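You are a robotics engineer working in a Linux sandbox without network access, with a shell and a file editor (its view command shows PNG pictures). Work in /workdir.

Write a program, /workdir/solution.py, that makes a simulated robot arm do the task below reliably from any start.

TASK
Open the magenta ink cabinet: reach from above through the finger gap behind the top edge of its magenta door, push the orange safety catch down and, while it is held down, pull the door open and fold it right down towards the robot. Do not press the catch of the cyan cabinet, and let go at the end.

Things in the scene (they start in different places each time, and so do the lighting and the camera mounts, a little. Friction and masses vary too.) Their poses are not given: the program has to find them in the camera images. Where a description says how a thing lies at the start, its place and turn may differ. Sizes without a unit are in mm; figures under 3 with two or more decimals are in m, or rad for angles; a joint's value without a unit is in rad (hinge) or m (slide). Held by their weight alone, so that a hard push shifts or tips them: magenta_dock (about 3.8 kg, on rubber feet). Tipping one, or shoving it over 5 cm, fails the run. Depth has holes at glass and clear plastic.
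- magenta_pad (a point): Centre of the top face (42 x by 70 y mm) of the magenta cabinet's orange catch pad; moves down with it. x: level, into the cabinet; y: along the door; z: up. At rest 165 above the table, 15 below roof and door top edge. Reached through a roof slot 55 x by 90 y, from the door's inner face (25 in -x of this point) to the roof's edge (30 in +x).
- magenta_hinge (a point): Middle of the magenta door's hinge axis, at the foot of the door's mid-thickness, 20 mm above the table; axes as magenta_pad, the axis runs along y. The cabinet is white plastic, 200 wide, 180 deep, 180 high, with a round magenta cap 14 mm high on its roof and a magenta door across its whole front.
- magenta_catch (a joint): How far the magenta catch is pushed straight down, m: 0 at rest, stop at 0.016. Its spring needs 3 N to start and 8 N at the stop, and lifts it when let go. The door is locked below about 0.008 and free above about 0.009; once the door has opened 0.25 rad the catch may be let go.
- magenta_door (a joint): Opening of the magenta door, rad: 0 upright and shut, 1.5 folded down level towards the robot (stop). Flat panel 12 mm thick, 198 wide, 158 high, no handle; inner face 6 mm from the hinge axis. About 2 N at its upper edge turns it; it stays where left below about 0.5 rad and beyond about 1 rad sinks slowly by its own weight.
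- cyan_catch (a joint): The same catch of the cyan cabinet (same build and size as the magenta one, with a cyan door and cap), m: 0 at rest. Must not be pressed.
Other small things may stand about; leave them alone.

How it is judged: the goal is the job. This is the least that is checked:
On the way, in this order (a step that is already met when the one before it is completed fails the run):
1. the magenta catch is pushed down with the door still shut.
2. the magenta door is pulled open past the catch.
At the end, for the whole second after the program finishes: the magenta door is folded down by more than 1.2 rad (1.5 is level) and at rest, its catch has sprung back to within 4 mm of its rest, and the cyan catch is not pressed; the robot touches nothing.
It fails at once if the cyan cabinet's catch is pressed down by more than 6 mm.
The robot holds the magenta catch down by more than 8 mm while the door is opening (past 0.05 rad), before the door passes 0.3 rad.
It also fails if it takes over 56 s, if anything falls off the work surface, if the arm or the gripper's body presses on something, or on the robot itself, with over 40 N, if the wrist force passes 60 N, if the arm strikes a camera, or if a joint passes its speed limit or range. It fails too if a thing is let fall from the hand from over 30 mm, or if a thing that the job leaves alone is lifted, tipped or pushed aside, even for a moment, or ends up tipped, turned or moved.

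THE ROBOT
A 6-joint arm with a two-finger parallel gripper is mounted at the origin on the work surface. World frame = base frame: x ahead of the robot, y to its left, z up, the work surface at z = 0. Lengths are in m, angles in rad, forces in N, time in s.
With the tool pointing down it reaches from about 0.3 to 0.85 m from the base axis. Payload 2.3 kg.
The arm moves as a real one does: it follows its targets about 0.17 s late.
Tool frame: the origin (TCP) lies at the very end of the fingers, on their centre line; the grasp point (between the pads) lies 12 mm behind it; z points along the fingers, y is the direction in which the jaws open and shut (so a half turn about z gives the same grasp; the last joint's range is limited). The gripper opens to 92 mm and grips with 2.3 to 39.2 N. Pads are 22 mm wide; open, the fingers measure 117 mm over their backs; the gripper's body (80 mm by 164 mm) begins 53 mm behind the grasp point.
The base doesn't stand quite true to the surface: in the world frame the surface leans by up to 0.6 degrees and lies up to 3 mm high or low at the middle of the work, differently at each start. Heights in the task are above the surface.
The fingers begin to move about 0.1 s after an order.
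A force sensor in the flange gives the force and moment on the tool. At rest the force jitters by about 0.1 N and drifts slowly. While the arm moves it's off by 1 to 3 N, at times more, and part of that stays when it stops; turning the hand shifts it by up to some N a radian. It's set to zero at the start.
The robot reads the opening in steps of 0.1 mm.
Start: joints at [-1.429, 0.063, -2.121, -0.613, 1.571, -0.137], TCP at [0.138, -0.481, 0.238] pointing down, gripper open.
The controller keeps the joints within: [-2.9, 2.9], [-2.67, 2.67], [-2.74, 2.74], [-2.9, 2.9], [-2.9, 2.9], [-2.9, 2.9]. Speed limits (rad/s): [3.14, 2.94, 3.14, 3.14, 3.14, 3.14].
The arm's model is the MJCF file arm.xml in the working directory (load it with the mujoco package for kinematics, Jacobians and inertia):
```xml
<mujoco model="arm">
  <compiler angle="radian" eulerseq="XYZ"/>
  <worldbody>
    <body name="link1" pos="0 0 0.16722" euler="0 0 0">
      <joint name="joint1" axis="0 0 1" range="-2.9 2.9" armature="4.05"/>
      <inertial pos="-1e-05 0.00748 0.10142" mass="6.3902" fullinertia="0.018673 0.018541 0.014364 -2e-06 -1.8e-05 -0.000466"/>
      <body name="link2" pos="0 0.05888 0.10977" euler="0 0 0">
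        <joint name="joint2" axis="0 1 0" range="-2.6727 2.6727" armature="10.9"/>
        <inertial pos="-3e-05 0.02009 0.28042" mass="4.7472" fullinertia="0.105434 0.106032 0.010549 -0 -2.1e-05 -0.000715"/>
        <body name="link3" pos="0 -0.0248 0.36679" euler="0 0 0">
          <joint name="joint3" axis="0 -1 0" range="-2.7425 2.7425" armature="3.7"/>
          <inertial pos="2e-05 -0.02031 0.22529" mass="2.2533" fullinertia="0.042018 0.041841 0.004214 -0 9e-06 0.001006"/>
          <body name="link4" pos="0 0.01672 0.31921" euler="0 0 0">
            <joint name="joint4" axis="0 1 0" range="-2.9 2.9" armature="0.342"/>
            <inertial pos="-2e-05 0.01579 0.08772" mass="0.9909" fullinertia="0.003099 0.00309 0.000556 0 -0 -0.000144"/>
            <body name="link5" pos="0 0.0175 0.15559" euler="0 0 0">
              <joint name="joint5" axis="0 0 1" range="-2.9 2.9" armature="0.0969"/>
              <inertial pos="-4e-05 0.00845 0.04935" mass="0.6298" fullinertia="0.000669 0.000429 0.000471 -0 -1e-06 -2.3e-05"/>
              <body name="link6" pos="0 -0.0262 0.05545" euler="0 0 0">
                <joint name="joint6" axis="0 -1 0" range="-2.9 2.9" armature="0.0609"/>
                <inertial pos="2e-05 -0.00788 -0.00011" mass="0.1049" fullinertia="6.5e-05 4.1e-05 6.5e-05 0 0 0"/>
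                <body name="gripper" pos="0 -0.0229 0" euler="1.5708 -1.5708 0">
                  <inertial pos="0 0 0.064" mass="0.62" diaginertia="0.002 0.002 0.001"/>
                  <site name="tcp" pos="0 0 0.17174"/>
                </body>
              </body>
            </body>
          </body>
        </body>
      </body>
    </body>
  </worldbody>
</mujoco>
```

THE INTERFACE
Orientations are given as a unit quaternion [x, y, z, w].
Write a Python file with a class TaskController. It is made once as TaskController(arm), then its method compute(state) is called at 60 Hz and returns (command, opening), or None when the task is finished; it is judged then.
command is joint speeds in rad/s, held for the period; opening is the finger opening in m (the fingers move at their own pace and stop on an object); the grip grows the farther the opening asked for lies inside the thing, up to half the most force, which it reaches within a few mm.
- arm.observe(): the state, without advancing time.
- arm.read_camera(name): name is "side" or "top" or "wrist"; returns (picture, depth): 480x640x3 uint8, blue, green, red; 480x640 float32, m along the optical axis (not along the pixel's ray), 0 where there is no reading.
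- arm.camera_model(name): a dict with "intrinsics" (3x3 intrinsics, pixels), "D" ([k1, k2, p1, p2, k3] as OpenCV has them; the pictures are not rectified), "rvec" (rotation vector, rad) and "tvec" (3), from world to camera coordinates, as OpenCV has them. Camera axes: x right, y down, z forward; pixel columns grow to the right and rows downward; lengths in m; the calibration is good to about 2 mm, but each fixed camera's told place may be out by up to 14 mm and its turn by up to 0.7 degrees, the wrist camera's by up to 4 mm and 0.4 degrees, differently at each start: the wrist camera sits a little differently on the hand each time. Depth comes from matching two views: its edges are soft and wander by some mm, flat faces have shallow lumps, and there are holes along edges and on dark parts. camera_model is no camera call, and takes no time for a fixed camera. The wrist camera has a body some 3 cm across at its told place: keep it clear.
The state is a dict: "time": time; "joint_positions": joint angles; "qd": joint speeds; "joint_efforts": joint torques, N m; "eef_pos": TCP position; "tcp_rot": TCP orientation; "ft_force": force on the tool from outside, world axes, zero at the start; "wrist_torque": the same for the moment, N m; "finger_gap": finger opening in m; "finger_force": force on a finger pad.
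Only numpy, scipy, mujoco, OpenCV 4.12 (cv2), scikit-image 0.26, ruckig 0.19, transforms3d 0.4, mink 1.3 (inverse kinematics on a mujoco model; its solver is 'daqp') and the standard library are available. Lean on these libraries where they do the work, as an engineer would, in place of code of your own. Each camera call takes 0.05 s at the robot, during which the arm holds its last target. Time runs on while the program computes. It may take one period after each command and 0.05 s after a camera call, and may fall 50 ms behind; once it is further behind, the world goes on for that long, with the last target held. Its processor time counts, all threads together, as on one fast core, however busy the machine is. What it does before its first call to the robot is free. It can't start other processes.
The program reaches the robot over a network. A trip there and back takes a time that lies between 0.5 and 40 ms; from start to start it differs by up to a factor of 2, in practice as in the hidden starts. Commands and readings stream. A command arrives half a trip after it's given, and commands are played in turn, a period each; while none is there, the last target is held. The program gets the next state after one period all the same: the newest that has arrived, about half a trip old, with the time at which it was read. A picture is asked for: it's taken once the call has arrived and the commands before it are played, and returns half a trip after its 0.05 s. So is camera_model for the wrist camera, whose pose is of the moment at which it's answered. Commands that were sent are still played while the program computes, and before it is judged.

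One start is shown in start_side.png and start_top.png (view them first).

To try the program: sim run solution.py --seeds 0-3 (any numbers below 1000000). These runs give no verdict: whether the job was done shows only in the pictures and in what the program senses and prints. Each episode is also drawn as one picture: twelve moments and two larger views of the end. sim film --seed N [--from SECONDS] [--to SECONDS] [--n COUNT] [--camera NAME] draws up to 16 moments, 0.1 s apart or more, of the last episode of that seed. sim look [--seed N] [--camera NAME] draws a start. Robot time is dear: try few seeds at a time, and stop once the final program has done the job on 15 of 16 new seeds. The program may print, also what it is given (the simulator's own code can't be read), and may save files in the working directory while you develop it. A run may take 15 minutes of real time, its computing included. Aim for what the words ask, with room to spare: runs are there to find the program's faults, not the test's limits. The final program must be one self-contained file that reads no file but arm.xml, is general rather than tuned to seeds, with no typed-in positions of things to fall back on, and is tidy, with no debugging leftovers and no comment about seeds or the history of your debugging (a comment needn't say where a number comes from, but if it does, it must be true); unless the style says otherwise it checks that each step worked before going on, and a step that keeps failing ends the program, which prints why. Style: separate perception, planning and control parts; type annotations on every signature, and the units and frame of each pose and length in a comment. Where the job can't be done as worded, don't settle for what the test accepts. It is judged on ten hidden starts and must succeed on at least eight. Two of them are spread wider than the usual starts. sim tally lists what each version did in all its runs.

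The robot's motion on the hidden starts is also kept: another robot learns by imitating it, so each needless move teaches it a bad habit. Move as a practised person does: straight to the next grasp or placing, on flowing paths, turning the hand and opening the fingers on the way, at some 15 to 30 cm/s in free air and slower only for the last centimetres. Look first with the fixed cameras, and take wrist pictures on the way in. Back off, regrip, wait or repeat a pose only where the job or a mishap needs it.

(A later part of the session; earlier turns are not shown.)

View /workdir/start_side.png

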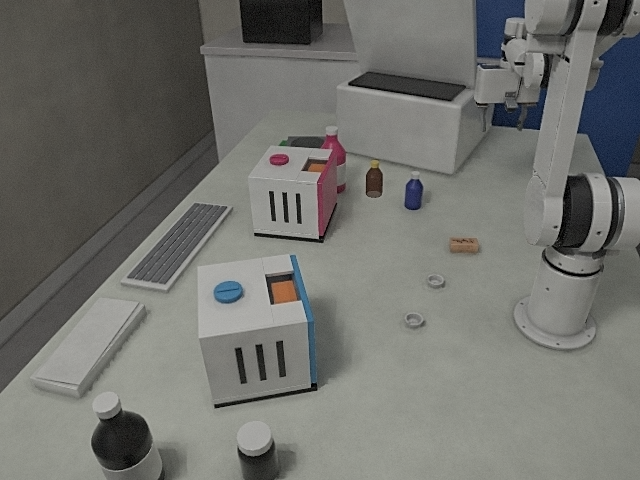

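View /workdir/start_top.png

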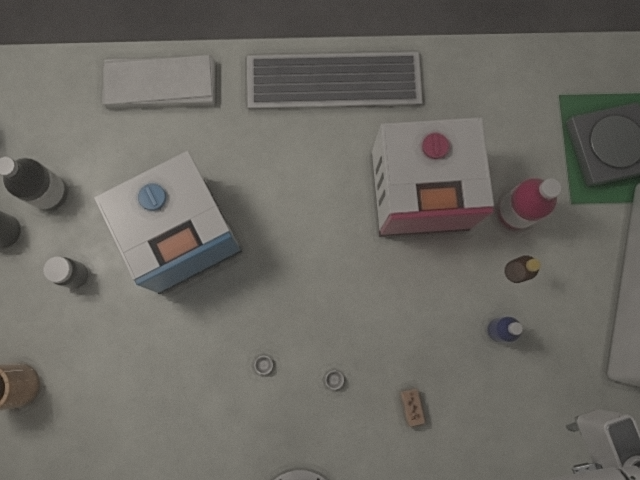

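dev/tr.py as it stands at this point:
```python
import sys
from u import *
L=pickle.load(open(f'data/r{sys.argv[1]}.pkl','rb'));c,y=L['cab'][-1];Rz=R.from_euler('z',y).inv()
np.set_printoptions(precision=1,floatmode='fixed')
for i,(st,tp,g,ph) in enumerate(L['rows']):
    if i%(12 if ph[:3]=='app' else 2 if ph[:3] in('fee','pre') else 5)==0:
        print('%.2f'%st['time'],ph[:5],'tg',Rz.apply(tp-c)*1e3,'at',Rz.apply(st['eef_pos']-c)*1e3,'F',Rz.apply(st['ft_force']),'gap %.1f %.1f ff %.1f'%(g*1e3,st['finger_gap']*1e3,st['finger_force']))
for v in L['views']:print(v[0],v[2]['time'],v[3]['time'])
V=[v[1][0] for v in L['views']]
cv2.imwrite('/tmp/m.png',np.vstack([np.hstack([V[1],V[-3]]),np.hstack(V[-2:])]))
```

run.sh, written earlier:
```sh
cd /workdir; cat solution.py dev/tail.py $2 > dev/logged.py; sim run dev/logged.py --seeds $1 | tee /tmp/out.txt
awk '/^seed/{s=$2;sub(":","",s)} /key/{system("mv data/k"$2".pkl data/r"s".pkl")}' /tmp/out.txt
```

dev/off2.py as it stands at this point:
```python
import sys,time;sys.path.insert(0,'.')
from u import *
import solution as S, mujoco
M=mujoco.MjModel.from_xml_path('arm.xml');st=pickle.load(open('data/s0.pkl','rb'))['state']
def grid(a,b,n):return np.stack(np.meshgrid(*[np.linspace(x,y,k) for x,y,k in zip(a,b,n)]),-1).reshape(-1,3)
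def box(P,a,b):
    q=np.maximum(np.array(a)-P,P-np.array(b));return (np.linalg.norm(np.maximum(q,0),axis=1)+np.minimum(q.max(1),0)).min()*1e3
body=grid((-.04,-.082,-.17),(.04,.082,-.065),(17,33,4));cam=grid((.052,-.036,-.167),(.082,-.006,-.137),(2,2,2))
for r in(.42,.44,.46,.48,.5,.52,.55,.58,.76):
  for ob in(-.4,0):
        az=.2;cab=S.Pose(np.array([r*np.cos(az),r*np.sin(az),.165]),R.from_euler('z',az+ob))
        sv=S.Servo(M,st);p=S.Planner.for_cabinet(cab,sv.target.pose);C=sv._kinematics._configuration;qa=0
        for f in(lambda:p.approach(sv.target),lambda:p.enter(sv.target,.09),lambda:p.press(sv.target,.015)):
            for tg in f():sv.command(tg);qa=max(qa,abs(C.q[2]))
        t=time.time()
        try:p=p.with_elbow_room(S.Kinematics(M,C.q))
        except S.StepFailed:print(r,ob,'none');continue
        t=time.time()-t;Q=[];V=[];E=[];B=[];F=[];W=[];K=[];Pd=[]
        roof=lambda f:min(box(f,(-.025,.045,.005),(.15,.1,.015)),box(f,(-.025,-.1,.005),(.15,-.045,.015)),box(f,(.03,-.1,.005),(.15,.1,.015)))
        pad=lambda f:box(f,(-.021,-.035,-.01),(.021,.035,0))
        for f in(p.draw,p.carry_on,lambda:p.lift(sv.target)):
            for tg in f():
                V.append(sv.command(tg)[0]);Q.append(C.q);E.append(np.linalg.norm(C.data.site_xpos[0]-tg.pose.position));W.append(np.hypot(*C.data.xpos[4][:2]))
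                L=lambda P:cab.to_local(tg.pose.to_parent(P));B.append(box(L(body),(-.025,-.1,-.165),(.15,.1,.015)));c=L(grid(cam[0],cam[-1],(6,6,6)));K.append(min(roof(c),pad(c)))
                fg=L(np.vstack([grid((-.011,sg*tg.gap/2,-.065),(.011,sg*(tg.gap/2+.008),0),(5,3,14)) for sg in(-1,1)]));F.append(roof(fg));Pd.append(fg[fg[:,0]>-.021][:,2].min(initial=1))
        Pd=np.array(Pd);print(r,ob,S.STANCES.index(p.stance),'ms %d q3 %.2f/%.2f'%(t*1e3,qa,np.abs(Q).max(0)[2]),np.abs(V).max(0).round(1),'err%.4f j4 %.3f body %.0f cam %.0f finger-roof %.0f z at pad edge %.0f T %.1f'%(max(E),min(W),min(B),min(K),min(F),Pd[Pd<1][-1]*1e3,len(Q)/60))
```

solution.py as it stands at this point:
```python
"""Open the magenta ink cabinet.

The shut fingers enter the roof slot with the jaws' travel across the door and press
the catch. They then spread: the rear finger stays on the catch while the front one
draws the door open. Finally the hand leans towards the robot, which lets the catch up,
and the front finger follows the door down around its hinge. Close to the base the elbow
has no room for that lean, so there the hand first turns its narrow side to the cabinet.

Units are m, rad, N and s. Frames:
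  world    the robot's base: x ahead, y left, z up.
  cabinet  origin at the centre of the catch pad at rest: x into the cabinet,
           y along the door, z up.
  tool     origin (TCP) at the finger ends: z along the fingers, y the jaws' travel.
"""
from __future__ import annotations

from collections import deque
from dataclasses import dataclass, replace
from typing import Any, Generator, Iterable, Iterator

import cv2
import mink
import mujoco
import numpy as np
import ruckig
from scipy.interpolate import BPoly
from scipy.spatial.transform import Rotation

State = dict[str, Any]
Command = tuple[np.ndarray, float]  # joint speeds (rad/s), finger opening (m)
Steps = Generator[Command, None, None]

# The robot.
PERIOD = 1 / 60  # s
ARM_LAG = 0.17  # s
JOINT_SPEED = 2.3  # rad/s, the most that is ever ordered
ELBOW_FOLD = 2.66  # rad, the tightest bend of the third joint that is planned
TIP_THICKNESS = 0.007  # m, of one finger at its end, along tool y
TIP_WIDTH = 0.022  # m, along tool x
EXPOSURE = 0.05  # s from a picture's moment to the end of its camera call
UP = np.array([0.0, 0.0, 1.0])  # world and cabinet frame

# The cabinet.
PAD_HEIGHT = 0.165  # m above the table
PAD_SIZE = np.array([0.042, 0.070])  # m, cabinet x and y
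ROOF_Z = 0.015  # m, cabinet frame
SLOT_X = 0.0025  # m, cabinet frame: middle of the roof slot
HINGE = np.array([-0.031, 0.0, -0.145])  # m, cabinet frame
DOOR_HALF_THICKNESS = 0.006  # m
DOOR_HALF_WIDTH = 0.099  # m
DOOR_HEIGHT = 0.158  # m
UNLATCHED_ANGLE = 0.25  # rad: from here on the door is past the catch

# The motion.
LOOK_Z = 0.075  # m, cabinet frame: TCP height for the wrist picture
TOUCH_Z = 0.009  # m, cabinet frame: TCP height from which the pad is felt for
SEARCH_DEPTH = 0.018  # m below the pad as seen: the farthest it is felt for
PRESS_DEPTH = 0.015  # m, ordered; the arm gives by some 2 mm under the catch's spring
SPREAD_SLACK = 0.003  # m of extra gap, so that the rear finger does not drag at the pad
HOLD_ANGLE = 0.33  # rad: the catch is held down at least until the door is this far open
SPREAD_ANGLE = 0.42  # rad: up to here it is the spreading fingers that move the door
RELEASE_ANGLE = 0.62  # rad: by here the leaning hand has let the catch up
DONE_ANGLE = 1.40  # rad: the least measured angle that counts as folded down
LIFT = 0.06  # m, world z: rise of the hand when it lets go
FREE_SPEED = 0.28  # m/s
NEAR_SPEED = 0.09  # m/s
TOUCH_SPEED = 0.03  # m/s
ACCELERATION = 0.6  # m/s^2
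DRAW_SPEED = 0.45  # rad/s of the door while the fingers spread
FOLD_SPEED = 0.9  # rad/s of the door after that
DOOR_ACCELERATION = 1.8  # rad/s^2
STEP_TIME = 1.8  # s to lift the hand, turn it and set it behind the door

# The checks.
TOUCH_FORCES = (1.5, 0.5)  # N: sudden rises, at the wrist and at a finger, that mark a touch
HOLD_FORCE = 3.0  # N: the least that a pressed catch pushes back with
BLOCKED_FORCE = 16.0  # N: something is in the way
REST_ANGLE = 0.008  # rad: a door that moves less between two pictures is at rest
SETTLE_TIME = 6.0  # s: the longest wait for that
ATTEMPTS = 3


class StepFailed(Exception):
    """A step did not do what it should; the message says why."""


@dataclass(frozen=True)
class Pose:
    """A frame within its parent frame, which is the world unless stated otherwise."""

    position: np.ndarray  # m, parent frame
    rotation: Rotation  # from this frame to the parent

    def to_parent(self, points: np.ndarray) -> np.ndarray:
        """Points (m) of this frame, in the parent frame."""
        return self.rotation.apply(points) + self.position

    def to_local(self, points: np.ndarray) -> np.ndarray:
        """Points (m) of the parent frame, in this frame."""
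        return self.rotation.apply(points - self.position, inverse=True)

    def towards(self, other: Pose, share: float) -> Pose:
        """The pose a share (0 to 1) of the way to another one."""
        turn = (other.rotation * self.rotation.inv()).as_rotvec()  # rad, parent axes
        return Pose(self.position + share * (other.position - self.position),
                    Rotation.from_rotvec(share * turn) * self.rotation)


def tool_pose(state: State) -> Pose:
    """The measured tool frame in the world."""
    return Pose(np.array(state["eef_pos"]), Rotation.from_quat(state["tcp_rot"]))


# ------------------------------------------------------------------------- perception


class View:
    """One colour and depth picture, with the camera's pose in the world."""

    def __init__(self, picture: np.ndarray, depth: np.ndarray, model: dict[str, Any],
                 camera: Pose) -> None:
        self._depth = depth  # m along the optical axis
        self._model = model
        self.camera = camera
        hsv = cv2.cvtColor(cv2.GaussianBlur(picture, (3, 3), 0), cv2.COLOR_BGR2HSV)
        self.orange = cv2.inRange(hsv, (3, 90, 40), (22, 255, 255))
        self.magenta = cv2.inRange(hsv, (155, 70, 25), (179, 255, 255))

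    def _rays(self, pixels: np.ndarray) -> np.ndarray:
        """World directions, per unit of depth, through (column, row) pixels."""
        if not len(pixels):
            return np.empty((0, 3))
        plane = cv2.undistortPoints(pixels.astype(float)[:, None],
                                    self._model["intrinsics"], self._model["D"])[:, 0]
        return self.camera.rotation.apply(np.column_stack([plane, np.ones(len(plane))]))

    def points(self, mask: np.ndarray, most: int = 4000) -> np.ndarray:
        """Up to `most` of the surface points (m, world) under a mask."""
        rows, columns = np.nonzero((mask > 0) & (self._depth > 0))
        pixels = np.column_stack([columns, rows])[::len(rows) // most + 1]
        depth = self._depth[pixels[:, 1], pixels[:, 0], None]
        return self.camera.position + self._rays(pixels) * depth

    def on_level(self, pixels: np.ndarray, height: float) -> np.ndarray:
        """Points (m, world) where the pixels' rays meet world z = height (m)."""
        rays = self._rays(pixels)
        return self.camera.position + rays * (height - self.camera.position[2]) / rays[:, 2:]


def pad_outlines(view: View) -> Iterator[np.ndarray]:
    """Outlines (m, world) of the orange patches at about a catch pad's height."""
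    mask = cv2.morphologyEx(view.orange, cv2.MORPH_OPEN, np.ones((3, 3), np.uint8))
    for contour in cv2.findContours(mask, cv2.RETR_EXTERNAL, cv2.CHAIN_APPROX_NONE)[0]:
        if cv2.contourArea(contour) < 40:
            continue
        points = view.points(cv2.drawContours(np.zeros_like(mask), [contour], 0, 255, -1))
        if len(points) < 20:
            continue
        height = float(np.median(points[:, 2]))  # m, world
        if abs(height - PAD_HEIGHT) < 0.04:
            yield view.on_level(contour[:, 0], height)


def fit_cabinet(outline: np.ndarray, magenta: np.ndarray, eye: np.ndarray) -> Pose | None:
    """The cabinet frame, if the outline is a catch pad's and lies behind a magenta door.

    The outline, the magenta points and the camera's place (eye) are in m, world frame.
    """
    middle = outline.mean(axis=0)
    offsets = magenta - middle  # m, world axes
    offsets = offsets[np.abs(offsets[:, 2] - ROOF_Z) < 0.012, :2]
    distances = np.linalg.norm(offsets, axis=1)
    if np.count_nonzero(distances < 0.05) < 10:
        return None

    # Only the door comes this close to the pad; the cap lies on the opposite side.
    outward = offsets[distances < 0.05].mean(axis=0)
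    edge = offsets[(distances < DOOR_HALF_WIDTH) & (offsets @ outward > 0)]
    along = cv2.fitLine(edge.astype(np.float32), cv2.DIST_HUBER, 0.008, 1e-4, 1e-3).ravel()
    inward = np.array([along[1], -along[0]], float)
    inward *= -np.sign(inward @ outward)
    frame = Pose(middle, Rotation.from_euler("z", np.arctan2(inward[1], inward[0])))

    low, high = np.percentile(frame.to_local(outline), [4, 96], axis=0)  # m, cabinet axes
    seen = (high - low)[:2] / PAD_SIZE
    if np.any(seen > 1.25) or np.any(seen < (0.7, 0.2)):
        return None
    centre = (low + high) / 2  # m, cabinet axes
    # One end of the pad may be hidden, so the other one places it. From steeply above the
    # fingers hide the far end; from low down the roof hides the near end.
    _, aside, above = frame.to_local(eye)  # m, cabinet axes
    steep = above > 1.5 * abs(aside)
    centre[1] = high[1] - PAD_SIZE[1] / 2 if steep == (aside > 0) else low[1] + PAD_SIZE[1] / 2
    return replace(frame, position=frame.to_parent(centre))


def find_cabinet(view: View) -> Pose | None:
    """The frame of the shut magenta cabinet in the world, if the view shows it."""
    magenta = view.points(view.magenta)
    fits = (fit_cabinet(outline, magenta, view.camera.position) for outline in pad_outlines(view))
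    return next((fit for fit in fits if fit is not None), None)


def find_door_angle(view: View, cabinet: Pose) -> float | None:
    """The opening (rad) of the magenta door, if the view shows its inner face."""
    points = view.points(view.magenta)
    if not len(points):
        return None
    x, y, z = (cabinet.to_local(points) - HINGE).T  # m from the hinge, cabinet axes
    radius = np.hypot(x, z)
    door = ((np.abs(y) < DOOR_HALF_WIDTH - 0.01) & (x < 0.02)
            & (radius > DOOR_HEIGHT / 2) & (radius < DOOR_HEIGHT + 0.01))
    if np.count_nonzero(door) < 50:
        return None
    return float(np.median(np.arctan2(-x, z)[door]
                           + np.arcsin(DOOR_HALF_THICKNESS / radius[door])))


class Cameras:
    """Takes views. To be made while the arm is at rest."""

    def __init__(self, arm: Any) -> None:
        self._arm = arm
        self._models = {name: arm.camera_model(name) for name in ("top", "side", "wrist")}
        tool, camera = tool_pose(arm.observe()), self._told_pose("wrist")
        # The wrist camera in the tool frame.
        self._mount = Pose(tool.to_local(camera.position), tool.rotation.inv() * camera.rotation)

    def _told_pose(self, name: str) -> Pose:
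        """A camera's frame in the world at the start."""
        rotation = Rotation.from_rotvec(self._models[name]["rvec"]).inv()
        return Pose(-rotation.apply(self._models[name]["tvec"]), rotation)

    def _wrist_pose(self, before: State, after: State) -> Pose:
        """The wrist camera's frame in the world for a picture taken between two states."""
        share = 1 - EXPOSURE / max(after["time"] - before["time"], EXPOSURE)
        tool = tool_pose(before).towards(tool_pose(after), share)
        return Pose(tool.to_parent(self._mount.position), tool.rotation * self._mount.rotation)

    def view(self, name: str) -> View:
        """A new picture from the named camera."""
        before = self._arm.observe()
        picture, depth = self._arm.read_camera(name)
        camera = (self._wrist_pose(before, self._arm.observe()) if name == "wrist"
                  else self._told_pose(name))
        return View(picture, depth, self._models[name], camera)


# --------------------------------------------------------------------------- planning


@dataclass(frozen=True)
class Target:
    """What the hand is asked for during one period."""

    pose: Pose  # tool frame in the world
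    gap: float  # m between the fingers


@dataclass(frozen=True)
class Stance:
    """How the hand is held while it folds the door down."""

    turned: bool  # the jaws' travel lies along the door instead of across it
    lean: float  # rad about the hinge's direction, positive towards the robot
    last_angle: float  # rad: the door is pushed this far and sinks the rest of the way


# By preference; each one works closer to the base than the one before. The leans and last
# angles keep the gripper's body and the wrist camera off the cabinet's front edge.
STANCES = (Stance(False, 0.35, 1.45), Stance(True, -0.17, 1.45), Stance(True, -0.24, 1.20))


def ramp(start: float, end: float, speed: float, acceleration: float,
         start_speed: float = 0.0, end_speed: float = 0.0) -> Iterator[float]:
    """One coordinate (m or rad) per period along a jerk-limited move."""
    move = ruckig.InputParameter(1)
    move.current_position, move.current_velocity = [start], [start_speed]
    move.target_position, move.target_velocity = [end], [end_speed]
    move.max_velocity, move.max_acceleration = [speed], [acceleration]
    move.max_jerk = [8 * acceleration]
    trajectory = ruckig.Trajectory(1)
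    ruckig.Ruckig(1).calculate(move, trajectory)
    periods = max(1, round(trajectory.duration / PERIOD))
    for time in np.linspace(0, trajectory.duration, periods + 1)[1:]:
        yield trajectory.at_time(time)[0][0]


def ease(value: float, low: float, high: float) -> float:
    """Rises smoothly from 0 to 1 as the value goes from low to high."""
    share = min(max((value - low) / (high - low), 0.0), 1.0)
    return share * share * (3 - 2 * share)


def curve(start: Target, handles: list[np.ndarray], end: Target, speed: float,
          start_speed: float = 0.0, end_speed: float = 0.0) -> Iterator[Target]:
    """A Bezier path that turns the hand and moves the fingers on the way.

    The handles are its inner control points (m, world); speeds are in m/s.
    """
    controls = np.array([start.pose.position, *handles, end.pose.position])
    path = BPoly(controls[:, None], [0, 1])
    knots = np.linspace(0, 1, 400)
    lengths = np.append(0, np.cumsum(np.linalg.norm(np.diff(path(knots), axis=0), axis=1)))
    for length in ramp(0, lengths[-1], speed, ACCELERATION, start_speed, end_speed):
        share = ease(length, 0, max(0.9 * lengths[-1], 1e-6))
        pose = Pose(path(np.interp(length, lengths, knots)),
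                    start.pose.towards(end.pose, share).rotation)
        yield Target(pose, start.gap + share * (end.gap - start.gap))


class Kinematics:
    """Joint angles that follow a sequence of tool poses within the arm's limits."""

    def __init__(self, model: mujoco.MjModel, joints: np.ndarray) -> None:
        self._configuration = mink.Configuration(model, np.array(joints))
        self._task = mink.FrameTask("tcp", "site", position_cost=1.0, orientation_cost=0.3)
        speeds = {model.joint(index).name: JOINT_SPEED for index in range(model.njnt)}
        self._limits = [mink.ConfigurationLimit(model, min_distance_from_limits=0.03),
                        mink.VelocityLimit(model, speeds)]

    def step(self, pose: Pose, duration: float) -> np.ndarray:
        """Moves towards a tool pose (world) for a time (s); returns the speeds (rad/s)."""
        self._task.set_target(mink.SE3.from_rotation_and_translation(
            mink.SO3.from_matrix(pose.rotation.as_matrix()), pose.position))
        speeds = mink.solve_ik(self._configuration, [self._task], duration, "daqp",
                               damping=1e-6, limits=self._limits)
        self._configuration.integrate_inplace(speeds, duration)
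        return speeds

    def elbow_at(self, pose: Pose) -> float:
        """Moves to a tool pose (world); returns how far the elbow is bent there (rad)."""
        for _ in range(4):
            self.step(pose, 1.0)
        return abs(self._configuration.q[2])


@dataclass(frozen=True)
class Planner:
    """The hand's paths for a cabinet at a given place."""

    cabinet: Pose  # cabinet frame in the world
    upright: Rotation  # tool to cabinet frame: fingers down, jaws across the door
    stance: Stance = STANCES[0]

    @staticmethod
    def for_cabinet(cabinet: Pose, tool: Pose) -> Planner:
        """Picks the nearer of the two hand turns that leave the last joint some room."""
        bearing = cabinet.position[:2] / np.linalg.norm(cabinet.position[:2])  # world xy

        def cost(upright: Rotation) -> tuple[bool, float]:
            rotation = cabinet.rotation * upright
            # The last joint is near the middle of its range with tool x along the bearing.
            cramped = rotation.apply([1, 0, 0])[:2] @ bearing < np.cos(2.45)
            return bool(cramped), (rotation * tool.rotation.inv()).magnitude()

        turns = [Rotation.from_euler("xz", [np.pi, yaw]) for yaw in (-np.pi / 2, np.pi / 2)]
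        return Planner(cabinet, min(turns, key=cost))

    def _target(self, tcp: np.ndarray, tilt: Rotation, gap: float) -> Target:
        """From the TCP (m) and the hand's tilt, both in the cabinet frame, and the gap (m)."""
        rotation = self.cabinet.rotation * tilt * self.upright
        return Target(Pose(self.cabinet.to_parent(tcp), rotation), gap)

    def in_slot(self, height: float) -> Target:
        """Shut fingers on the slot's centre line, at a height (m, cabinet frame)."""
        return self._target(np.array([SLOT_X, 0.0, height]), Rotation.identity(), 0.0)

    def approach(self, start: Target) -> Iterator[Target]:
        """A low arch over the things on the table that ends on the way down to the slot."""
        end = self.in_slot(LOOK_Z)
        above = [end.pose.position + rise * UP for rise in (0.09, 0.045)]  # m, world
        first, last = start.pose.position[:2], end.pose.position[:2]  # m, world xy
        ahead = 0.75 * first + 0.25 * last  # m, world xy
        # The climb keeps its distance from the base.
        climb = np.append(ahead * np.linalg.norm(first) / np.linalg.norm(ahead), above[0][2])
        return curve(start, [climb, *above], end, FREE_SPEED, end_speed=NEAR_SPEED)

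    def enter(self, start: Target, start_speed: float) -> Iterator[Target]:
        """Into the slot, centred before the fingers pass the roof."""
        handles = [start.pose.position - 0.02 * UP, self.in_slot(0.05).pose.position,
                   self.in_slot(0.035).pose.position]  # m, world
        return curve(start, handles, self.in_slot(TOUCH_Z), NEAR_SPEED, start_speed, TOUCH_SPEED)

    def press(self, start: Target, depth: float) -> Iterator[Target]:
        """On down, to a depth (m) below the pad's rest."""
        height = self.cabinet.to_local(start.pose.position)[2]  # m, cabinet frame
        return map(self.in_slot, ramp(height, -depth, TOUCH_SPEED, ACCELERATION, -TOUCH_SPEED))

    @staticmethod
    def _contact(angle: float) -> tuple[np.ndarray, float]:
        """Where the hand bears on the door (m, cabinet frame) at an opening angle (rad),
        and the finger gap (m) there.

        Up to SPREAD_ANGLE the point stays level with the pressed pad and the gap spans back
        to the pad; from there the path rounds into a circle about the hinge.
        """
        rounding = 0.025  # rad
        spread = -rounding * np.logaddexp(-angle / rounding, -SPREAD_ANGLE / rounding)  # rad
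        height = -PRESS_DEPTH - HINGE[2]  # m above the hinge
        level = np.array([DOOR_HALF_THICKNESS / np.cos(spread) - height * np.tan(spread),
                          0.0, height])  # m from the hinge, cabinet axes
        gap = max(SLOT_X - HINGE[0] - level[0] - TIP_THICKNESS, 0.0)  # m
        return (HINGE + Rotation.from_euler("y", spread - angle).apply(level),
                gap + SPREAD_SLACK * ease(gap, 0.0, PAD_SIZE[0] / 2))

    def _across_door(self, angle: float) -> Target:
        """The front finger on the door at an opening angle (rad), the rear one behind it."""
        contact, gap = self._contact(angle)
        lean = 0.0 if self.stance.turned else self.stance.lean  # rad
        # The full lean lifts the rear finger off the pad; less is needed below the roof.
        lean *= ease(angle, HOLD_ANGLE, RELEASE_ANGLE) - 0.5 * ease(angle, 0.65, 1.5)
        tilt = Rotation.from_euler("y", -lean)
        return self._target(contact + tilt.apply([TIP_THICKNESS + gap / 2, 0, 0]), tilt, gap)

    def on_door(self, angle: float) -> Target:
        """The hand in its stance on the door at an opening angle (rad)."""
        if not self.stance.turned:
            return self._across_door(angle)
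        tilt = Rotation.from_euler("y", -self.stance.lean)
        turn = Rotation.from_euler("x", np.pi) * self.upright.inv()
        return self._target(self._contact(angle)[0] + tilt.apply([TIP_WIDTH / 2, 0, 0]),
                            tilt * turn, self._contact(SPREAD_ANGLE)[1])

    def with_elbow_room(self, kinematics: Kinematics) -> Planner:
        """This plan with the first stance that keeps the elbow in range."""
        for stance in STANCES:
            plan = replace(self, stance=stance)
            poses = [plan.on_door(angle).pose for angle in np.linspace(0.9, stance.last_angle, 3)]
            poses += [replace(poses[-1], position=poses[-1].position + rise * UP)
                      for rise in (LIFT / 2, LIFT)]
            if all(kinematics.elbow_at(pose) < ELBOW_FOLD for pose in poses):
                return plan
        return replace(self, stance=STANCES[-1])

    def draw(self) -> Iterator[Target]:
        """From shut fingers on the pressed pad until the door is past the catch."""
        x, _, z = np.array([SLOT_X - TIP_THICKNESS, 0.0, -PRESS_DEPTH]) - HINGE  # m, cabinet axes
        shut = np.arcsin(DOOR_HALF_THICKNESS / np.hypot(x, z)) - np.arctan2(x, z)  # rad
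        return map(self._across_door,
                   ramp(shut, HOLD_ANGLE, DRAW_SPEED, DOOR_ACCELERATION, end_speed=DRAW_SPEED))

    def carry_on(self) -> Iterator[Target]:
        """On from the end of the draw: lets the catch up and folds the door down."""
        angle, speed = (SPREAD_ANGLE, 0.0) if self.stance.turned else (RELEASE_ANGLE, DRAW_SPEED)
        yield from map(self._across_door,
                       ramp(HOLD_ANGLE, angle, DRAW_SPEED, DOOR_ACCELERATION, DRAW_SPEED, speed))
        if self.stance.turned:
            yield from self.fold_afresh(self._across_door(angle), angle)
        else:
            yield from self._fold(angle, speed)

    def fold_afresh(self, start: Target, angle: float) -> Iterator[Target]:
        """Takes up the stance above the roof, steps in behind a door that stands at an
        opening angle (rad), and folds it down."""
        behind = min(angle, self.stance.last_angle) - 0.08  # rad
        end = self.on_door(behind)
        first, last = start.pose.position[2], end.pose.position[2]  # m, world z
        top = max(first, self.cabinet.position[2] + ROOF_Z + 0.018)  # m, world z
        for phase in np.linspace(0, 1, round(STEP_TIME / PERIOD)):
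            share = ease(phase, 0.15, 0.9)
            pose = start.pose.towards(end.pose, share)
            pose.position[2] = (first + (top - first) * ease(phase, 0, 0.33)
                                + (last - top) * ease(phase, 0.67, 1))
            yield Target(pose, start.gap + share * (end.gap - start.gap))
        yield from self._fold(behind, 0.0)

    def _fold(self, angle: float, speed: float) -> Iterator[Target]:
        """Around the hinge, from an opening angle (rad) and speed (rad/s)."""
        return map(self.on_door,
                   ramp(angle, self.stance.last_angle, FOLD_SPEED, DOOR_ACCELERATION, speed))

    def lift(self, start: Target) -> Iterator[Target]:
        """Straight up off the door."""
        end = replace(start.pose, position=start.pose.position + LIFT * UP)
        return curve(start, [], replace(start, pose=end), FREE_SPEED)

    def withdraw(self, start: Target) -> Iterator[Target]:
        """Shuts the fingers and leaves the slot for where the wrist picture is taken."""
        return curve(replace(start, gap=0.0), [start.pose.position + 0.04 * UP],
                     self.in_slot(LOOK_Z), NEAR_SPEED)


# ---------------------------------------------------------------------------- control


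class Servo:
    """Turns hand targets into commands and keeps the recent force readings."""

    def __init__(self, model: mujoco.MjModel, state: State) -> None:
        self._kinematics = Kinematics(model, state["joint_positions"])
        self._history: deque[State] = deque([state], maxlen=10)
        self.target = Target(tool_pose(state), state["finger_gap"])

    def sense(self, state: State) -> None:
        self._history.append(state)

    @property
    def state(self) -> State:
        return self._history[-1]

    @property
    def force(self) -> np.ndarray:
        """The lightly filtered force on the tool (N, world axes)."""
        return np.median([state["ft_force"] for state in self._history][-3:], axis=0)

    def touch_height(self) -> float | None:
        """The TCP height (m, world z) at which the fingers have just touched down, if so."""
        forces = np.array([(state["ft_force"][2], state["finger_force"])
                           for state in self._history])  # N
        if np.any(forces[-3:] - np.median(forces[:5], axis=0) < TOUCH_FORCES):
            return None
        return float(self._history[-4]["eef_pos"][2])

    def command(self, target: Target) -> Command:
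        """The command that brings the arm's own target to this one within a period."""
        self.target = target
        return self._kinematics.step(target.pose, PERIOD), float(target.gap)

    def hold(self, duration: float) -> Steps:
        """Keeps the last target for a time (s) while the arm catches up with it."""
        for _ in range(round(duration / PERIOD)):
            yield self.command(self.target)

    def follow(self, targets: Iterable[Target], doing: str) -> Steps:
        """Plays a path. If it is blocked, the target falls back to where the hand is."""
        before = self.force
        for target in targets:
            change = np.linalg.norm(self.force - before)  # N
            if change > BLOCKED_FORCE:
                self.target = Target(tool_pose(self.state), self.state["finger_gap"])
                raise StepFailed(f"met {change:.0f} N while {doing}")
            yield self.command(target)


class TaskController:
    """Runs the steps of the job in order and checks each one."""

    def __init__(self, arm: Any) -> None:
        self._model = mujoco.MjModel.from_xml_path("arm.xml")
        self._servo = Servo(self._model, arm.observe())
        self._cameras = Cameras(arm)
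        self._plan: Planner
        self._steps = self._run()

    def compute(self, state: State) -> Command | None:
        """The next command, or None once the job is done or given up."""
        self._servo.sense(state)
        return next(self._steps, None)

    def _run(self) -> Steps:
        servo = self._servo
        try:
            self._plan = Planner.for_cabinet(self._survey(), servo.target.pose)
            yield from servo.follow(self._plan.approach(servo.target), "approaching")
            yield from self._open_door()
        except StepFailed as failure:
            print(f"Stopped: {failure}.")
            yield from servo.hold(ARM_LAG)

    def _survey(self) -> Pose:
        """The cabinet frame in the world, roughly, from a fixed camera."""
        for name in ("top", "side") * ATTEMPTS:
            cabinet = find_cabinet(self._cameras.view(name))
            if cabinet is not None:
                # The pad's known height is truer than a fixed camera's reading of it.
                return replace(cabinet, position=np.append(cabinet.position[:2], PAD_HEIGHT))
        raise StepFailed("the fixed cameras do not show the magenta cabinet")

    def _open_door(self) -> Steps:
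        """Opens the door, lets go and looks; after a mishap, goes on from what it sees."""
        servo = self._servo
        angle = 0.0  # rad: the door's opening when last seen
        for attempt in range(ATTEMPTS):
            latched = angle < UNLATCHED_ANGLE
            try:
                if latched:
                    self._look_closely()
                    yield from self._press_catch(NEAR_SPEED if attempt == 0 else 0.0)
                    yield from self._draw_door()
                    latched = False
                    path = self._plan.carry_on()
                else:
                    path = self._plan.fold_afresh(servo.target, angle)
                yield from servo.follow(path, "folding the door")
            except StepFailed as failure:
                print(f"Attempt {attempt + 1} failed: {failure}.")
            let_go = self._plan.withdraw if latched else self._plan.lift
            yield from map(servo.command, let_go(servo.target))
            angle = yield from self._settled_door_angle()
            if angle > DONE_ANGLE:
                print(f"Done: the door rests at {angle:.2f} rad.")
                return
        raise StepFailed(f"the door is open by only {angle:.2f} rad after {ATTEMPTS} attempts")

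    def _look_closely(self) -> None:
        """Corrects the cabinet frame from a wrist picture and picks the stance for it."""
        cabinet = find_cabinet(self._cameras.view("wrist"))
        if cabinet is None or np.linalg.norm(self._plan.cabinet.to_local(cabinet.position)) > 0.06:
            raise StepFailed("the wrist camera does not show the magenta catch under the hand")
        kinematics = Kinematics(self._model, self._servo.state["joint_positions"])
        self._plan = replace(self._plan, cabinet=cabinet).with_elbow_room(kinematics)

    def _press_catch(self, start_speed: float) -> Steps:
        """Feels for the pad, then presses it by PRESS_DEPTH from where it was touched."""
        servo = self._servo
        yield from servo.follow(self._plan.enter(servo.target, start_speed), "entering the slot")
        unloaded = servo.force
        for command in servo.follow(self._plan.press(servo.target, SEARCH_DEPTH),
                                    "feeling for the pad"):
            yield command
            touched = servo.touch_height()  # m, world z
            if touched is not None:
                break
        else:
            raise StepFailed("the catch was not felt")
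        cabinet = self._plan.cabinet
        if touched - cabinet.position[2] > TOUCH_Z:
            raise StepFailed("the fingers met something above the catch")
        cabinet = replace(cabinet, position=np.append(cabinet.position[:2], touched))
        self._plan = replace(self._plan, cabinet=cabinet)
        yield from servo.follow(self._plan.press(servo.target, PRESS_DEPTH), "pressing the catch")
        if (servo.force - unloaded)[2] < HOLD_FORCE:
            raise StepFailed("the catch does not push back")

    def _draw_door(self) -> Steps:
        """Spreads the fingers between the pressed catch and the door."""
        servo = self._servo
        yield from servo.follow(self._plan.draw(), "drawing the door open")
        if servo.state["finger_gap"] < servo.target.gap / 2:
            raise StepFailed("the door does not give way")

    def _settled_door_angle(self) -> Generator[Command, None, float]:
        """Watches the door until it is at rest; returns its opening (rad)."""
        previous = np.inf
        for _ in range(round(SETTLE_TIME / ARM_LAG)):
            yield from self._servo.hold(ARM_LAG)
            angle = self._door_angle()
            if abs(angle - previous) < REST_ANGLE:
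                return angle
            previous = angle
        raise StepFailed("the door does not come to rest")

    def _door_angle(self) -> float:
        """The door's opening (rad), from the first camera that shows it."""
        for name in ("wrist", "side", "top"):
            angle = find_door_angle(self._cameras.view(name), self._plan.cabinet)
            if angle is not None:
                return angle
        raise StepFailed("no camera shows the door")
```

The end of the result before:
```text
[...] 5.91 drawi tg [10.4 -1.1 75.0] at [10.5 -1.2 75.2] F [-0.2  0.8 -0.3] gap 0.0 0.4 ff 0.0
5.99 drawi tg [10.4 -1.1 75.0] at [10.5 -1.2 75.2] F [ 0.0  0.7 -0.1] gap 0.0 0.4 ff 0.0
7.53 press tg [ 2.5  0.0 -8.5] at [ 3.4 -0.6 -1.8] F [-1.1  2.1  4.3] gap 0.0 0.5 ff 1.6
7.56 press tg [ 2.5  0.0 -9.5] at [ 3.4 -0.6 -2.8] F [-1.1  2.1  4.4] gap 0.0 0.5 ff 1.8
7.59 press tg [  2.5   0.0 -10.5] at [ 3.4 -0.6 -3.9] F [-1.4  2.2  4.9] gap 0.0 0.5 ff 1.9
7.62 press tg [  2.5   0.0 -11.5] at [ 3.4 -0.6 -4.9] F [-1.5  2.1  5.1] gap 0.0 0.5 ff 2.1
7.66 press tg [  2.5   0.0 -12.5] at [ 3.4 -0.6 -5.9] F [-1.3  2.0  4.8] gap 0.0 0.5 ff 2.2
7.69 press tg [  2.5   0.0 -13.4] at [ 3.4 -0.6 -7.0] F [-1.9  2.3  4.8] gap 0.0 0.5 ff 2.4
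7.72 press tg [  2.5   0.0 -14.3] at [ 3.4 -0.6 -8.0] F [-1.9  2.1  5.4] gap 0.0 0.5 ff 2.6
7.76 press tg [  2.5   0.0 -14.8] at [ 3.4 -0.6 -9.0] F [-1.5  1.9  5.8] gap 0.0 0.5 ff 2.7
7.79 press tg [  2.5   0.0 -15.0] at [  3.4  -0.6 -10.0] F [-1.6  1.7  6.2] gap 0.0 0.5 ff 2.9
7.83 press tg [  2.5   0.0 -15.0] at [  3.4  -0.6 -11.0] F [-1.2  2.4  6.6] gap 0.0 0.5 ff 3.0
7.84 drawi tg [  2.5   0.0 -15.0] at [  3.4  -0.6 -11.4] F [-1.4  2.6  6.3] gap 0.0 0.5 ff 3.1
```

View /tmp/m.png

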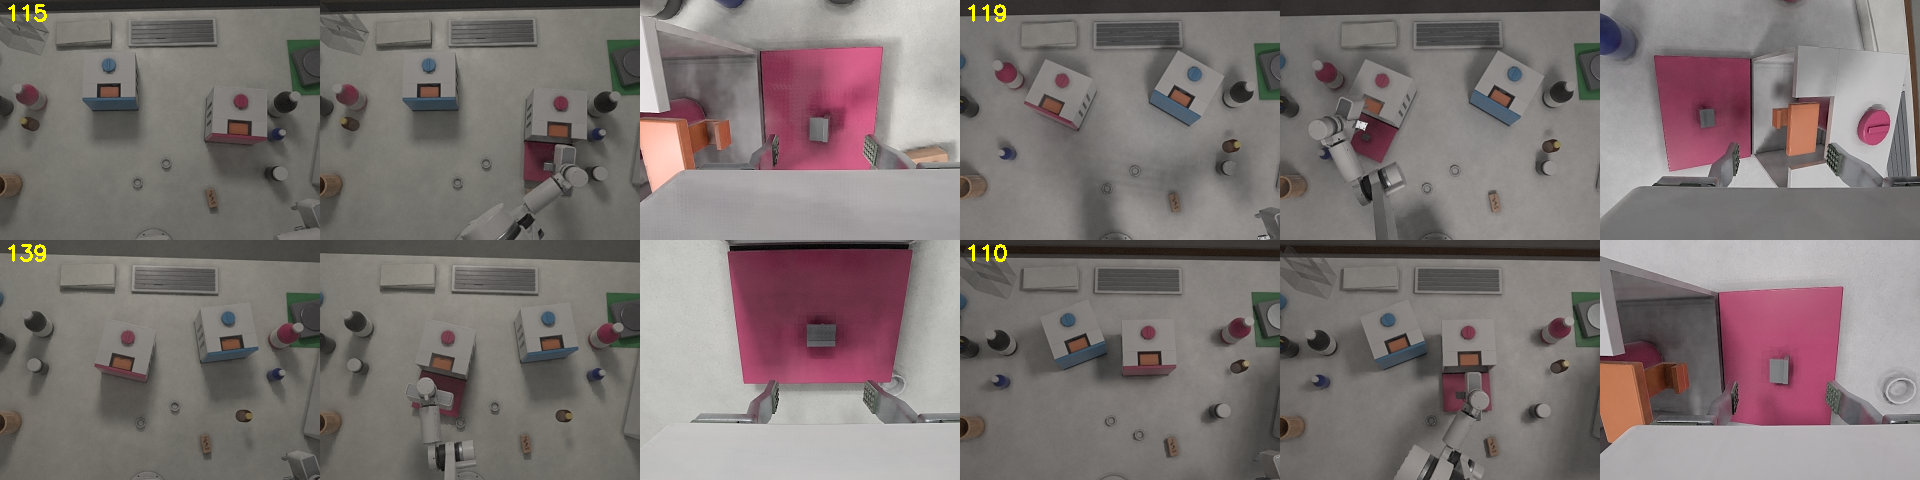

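```bash
cd /workdir; python - <<'E'
s=open('solution.py').read()
def between(a,b,new):
    global s
    i=s.index(a);j=s.index(b,i) if b else len(s);s=s[:i]+new+s[j:]
def rep(a,b):
    global s
    assert a in s,a
    s=s.replace(a,b)
between("PRESS_DEPTH =","HOLD_ANGLE =","PRESS_DEPTH = 0.014  # m: between the catch's release (0.009) and its stop (0.016)\nPRESS_LEAN = -0.03  # rad towards the robot: only the rear finger bears on the pad\n")
between("        return (HINGE + Rotation","    def _across_door",'        return HINGE + Rotation.from_euler("y", spread - angle).apply(level), gap\n\n')
between("        lean = 0.0 if","        tilt = Rot",'''        lean = PRESS_LEAN  # rad
        if not self.stance.turned:
            # The full lean lifts the rear finger off the pad; less is needed below the roof.
            share = ease(angle, HOLD_ANGLE, RELEASE_ANGLE) - 0.45 * ease(angle, 0.65, 1.5)
            lean += share * (self.stance.lean - PRESS_LEAN)
''')
rep("        return self._target(np.array([SLOT_X, 0.0, height]), Rotation.identity(), 0.0)",'        tilt = Rotation.from_euler("y", -PRESS_LEAN)\n        return self._target(np.array([SLOT_X, 0.0, height]), tilt, 0.0)')
open('solution.py','w').write(s)
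E
sed -i 's/sv.target,.015/sv.target,.014/' dev/off2.py; python dev/off2.py | tail -8
bash dev/run.sh 136; bash dev/run.sh 120; bash dev/run.sh 103; python dev/sum.py 136 120 103;python dev/tr.py 120 | grep -E "drawi|foldi" | head -32;python dev/sum.py 136 120 103 >/dev/null
```

View /tmp/m.png

```text
0.52 -0.4 1 ms 3 q3 2.19/2.58 [0.1 0.7 0.4 0.9 0.1 1.8] err0.0000 j4 0.203 body 23 cam 26 finger-roof 17 z at pad edge 89 T 6.1
0.52 0 1 ms 3 q3 2.19/2.61 [0.  0.8 0.4 0.9 0.1 1.8] err0.0000 j4 0.191 body 23 cam 26 finger-roof 17 z at pad edge 89 T 6.1
0.55 -0.4 0 ms 2 q3 2.17/2.60 [0.2 0.8 0.8 1.9 0.3 0.1] err0.0001 j4 0.197 body 22 cam 90 finger-roof 19 z at pad edge 5 T 4.0
0.55 0 0 ms 2 q3 2.17/2.65 [0.1 0.9 0.9 2.1 0.1 0.1] err0.0001 j4 0.179 body 22 cam 90 finger-roof 19 z at pad edge 5 T 4.0
0.58 -0.4 0 ms 2 q3 2.16/2.50 [0.2 0.7 0.8 1.8 0.3 0.1] err0.0001 j4 0.226 body 22 cam 90 finger-roof 19 z at pad edge 5 T 4.0
0.58 0 0 ms 2 q3 2.16/2.56 [0.1 0.8 0.9 2.  0.1 0.1] err0.0001 j4 0.209 body 22 cam 90 finger-roof 19 z at pad edge 5 T 4.0
0.76 -0.4 0 ms 2 q3 2.13/1.90 [0.1 0.4 1.  1.7 0.3 0.1] err0.0001 j4 0.403 body 22 cam 90 finger-roof 19 z at pad edge 5 T 4.0
0.76 0 0 ms 2 q3 2.13/1.96 [0.  0.4 1.  1.8 0.1 0. ] err0.0001 j4 0.387 body 22 cam 90 finger-roof 19 z at pad edge 5 T 4.0
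seed 136: ran (12.54 s)
  peaks (forces smoothed over 0.04 s; joint_speed as a share of its limit): {'wrist_N': 9.14, 'joint_speed': 0.54}
  printed:
    t0.00 cab [0.49   0.1407 0.165 ] 0.371
    t3.22 cab [0.4811 0.1291 0.1632] 0.355
    t4.60 cab [0.4811 0.1291 0.1652] 0.355
    Done: the door rests at 1.52 rad.
    key 26824
seed 136 drawn, picture: /workdir/pics/film_14_136.png
1 run
seed 120: ran (11.41 s)
  peaks (forces smoothed over 0.04 s; joint_speed as a share of its limit): {'wrist_N': 8.94, 'joint_speed': 0.52}
  printed:
    t0.00 cab [0.6825 0.218  0.165 ] 0.046
    t3.80 cab [0.6835 0.2302 0.1596] 0.044
    t5.25 cab [0.6835 0.2302 0.1605] 0.044
    Done: the door rests at 1.49 rad.
    key 78569
seed 120 drawn, picture: /workdir/pics/film_15_120.png
1 run
seed 103: ran (9.99 s)
  peaks (forces smoothed over 0.04 s; joint_speed as a share of its limit): {'wrist_N': 8.92, 'joint_speed': 0.24}
  printed:
    t0.00 cab [ 0.5668 -0.3151  0.165 ] 0.422
    t2.32 cab [ 0.5608 -0.3394  0.1628] 0.388
    t3.82 cab [ 0.5608 -0.3394  0.1625] 0.388
    Done: the door rests at 1.50 rad.
    key 33559
seed 103 drawn, picture: /workdir/pics/film_16_103.png
1 run
136 depth 14.2..14.7 Fx -3.4..-2.5 Fz>5.6 | guard app 2.6 draw 2.2 fold 11.0 | zerr -2.0 coarse [12.  8.] | cap moved [0.3 0.1] pad dz -0.1 ff end 0.0
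120 depth 14.2..14.8 Fx -4.0..-2.8 Fz>5.7 | guard app 2.8 draw 2.0 fold 10.2 | zerr -0.9 coarse [ -1. -12.] | cap moved [0.5 0.1] pad dz -0.8 ff end 0.0
103 depth 14.1..14.6 Fx -2.4..-1.3 Fz>5.2 | guard app 2.5 draw 1.7 fold 9.0 | zerr 0.4 coarse [15. 20.] | cap moved [-0.3  0.1] pad dz -0.2 ff end 0.0
5.60 drawi tg [  2.4   0.0 -14.2] at [  3.1   0.0 -11.5] F [-2.0 -2.4  6.8] gap 0.1 0.4 ff 3.1
5.68 drawi tg [  2.0  -0.0 -14.2] at [  3.1   0.0 -12.6] F [-2.5 -2.3  6.8] gap 1.1 0.4 ff 3.3
5.77 drawi tg [  0.7  -0.0 -14.3] at [  3.1   0.0 -12.8] F [-2.5 -2.2  7.2] gap 3.7 0.5 ff 3.3
5.85 drawi tg [ -1.4   0.0 -14.3] at [  2.7   0.0 -13.4] F [-2.9 -1.8  7.3] gap 7.8 1.5 ff 3.4
5.93 drawi tg [ -3.9  -0.0 -14.4] at [  1.3   0.0 -14.1] F [-3.5 -1.8  7.2] gap 12.7 4.3 ff 3.5
6.02 drawi tg [ -6.3   0.0 -14.5] at [ -0.8   0.0 -14.4] F [-4.4 -1.8  6.9] gap 17.6 8.5 ff 3.5
6.10 drawi tg [ -8.8  -0.0 -14.5] at [ -3.1  -0.0 -14.4] F [-3.8 -2.6  7.4] gap 22.5 13.3 ff 3.5
6.18 drawi tg [-11.2  -0.0 -14.6] at [ -5.6  -0.0 -14.3] F [-4.0 -2.8  7.1] gap 27.4 18.2 ff 3.5
6.27 drawi tg [-13.7   0.0 -14.7] at [ -8.0  -0.0 -14.3] F [-2.4 -2.9  6.4] gap 32.3 23.1 ff 4.2
6.35 drawi tg [-16.2  -0.0 -14.8] at [-10.3  -0.1 -14.2] F [-2.9 -2.0  6.5] gap 37.3 27.9 ff 4.4
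6.43 drawi tg [-18.6   0.0 -14.8] at [-12.7  -0.1 -14.3] F [-3.2 -2.8  6.8] gap 42.3 32.8 ff 4.4
6.52 drawi tg [-21.2   0.0 -14.9] at [-15.3  -0.1 -14.5] F [-2.5 -2.8  6.0] gap 47.3 37.8 ff 4.4
6.60 drawi tg [-23.7  -0.0 -15.0] at [-17.8  -0.1 -14.6] F [-3.0 -2.9  6.3] gap 52.4 42.8 ff 4.3
6.68 drawi tg [-26.3  -0.0 -15.1] at [-20.3  -0.1 -14.7] F [-2.9 -2.7  6.2] gap 57.6 47.8 ff 4.3
6.77 drawi tg [-29.0  -0.0 -15.2] at [-22.8  -0.1 -14.7] F [-3.7 -2.3  7.0] gap 62.8 52.9 ff 4.3
6.85 foldi tg [-31.7  -0.0 -15.0] at [-25.4  -0.1 -14.8] F [-3.4 -2.9  6.5] gap 68.0 58.1 ff 4.3
6.93 foldi tg [-34.8   0.0 -13.8] at [-27.9  -0.1 -14.7] F [-3.6 -2.4  6.6] gap 72.8 63.3 ff 4.2
7.02 foldi tg [-38.5  -0.0 -12.0] at [-29.2   0.2 -13.2] F [-3.2 -2.5  6.0] gap 76.3 68.5 ff 3.7
7.10 foldi tg [-43.1  -0.0 -10.3] at [-31.1   0.4 -11.3] F [-1.8 -2.4  4.5] gap 77.8 73.1 ff 3.3
7.18 foldi tg [-48.2  -0.0  -9.0] at [-34.0   0.3  -8.7] F [ 5.6 -1.4  3.4] gap 78.3 76.3 ff 2.5
7.27 foldi tg [-53.6   0.0  -8.4] at [-39.0   0.3  -7.3] F [ 4.6 -2.0  3.8] gap 78.4 77.7 ff 2.0
7.35 foldi tg [-58.8  -0.0  -8.8] at [-45.9   0.4  -7.8] F [ 1.9 -1.5  1.0] gap 78.4 78.2 ff 0.6
7.43 foldi tg [-63.6  -0.0 -10.5] at [-52.7   0.4  -8.6] F [ 0.0 -0.8  2.5] gap 78.4 78.3 ff 0.5
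7.52 foldi tg [-68.1  -0.0 -13.5] at [-58.9   0.4 -10.6] F [ 1.2 -0.5  1.6] gap 78.4 78.4 ff 0.5
7.60 foldi tg [-73.1   0.0 -17.3] at [-64.5   0.3 -13.8] F [ 0.6 -0.6  2.2] gap 78.4 78.4 ff 0.4
7.68 foldi tg [-79.3  -0.0 -22.5] at [-68.6   0.3 -15.6] F [ 1.2 -0.4 -0.1] gap 78.4 78.4 ff 0.3
7.77 foldi tg [-86.2   0.0 -29.5] at [-72.9   0.3 -17.8] F [ 2.2 -1.2  1.0] gap 78.4 78.4 ff 0.3
7.85 foldi tg [-93.1  -0.0 -37.8] at [-78.5   0.2 -21.9] F [ 2.4 -0.6  0.7] gap 78.4 78.4 ff 0.5
7.93 foldi tg [-99.5   0.0 -46.9] at [-85.2   0.1 -28.5] F [ 0.6 -0.1  2.1] gap 78.4 78.4 ff 0.5
8.02 foldi tg [-105.2   -0.0  -56.5] at [-92.3   0.1 -36.9] F [-0.2 -1.1  1.6] gap 78.4 78.4 ff 0.5
8.10 foldi tg [-110.2    0.0  -66.6] at [-98.6   0.0 -45.7] F [ 0.7 -0.8  1.6] gap 78.4 78.4 ff 0.4
8.18 foldi tg [-114.7    0.0  -77.0] at [-103.9    0.1  -54.8] F [1.3 0.1 1.8] gap 78.4 78.4 ff 0.4
```

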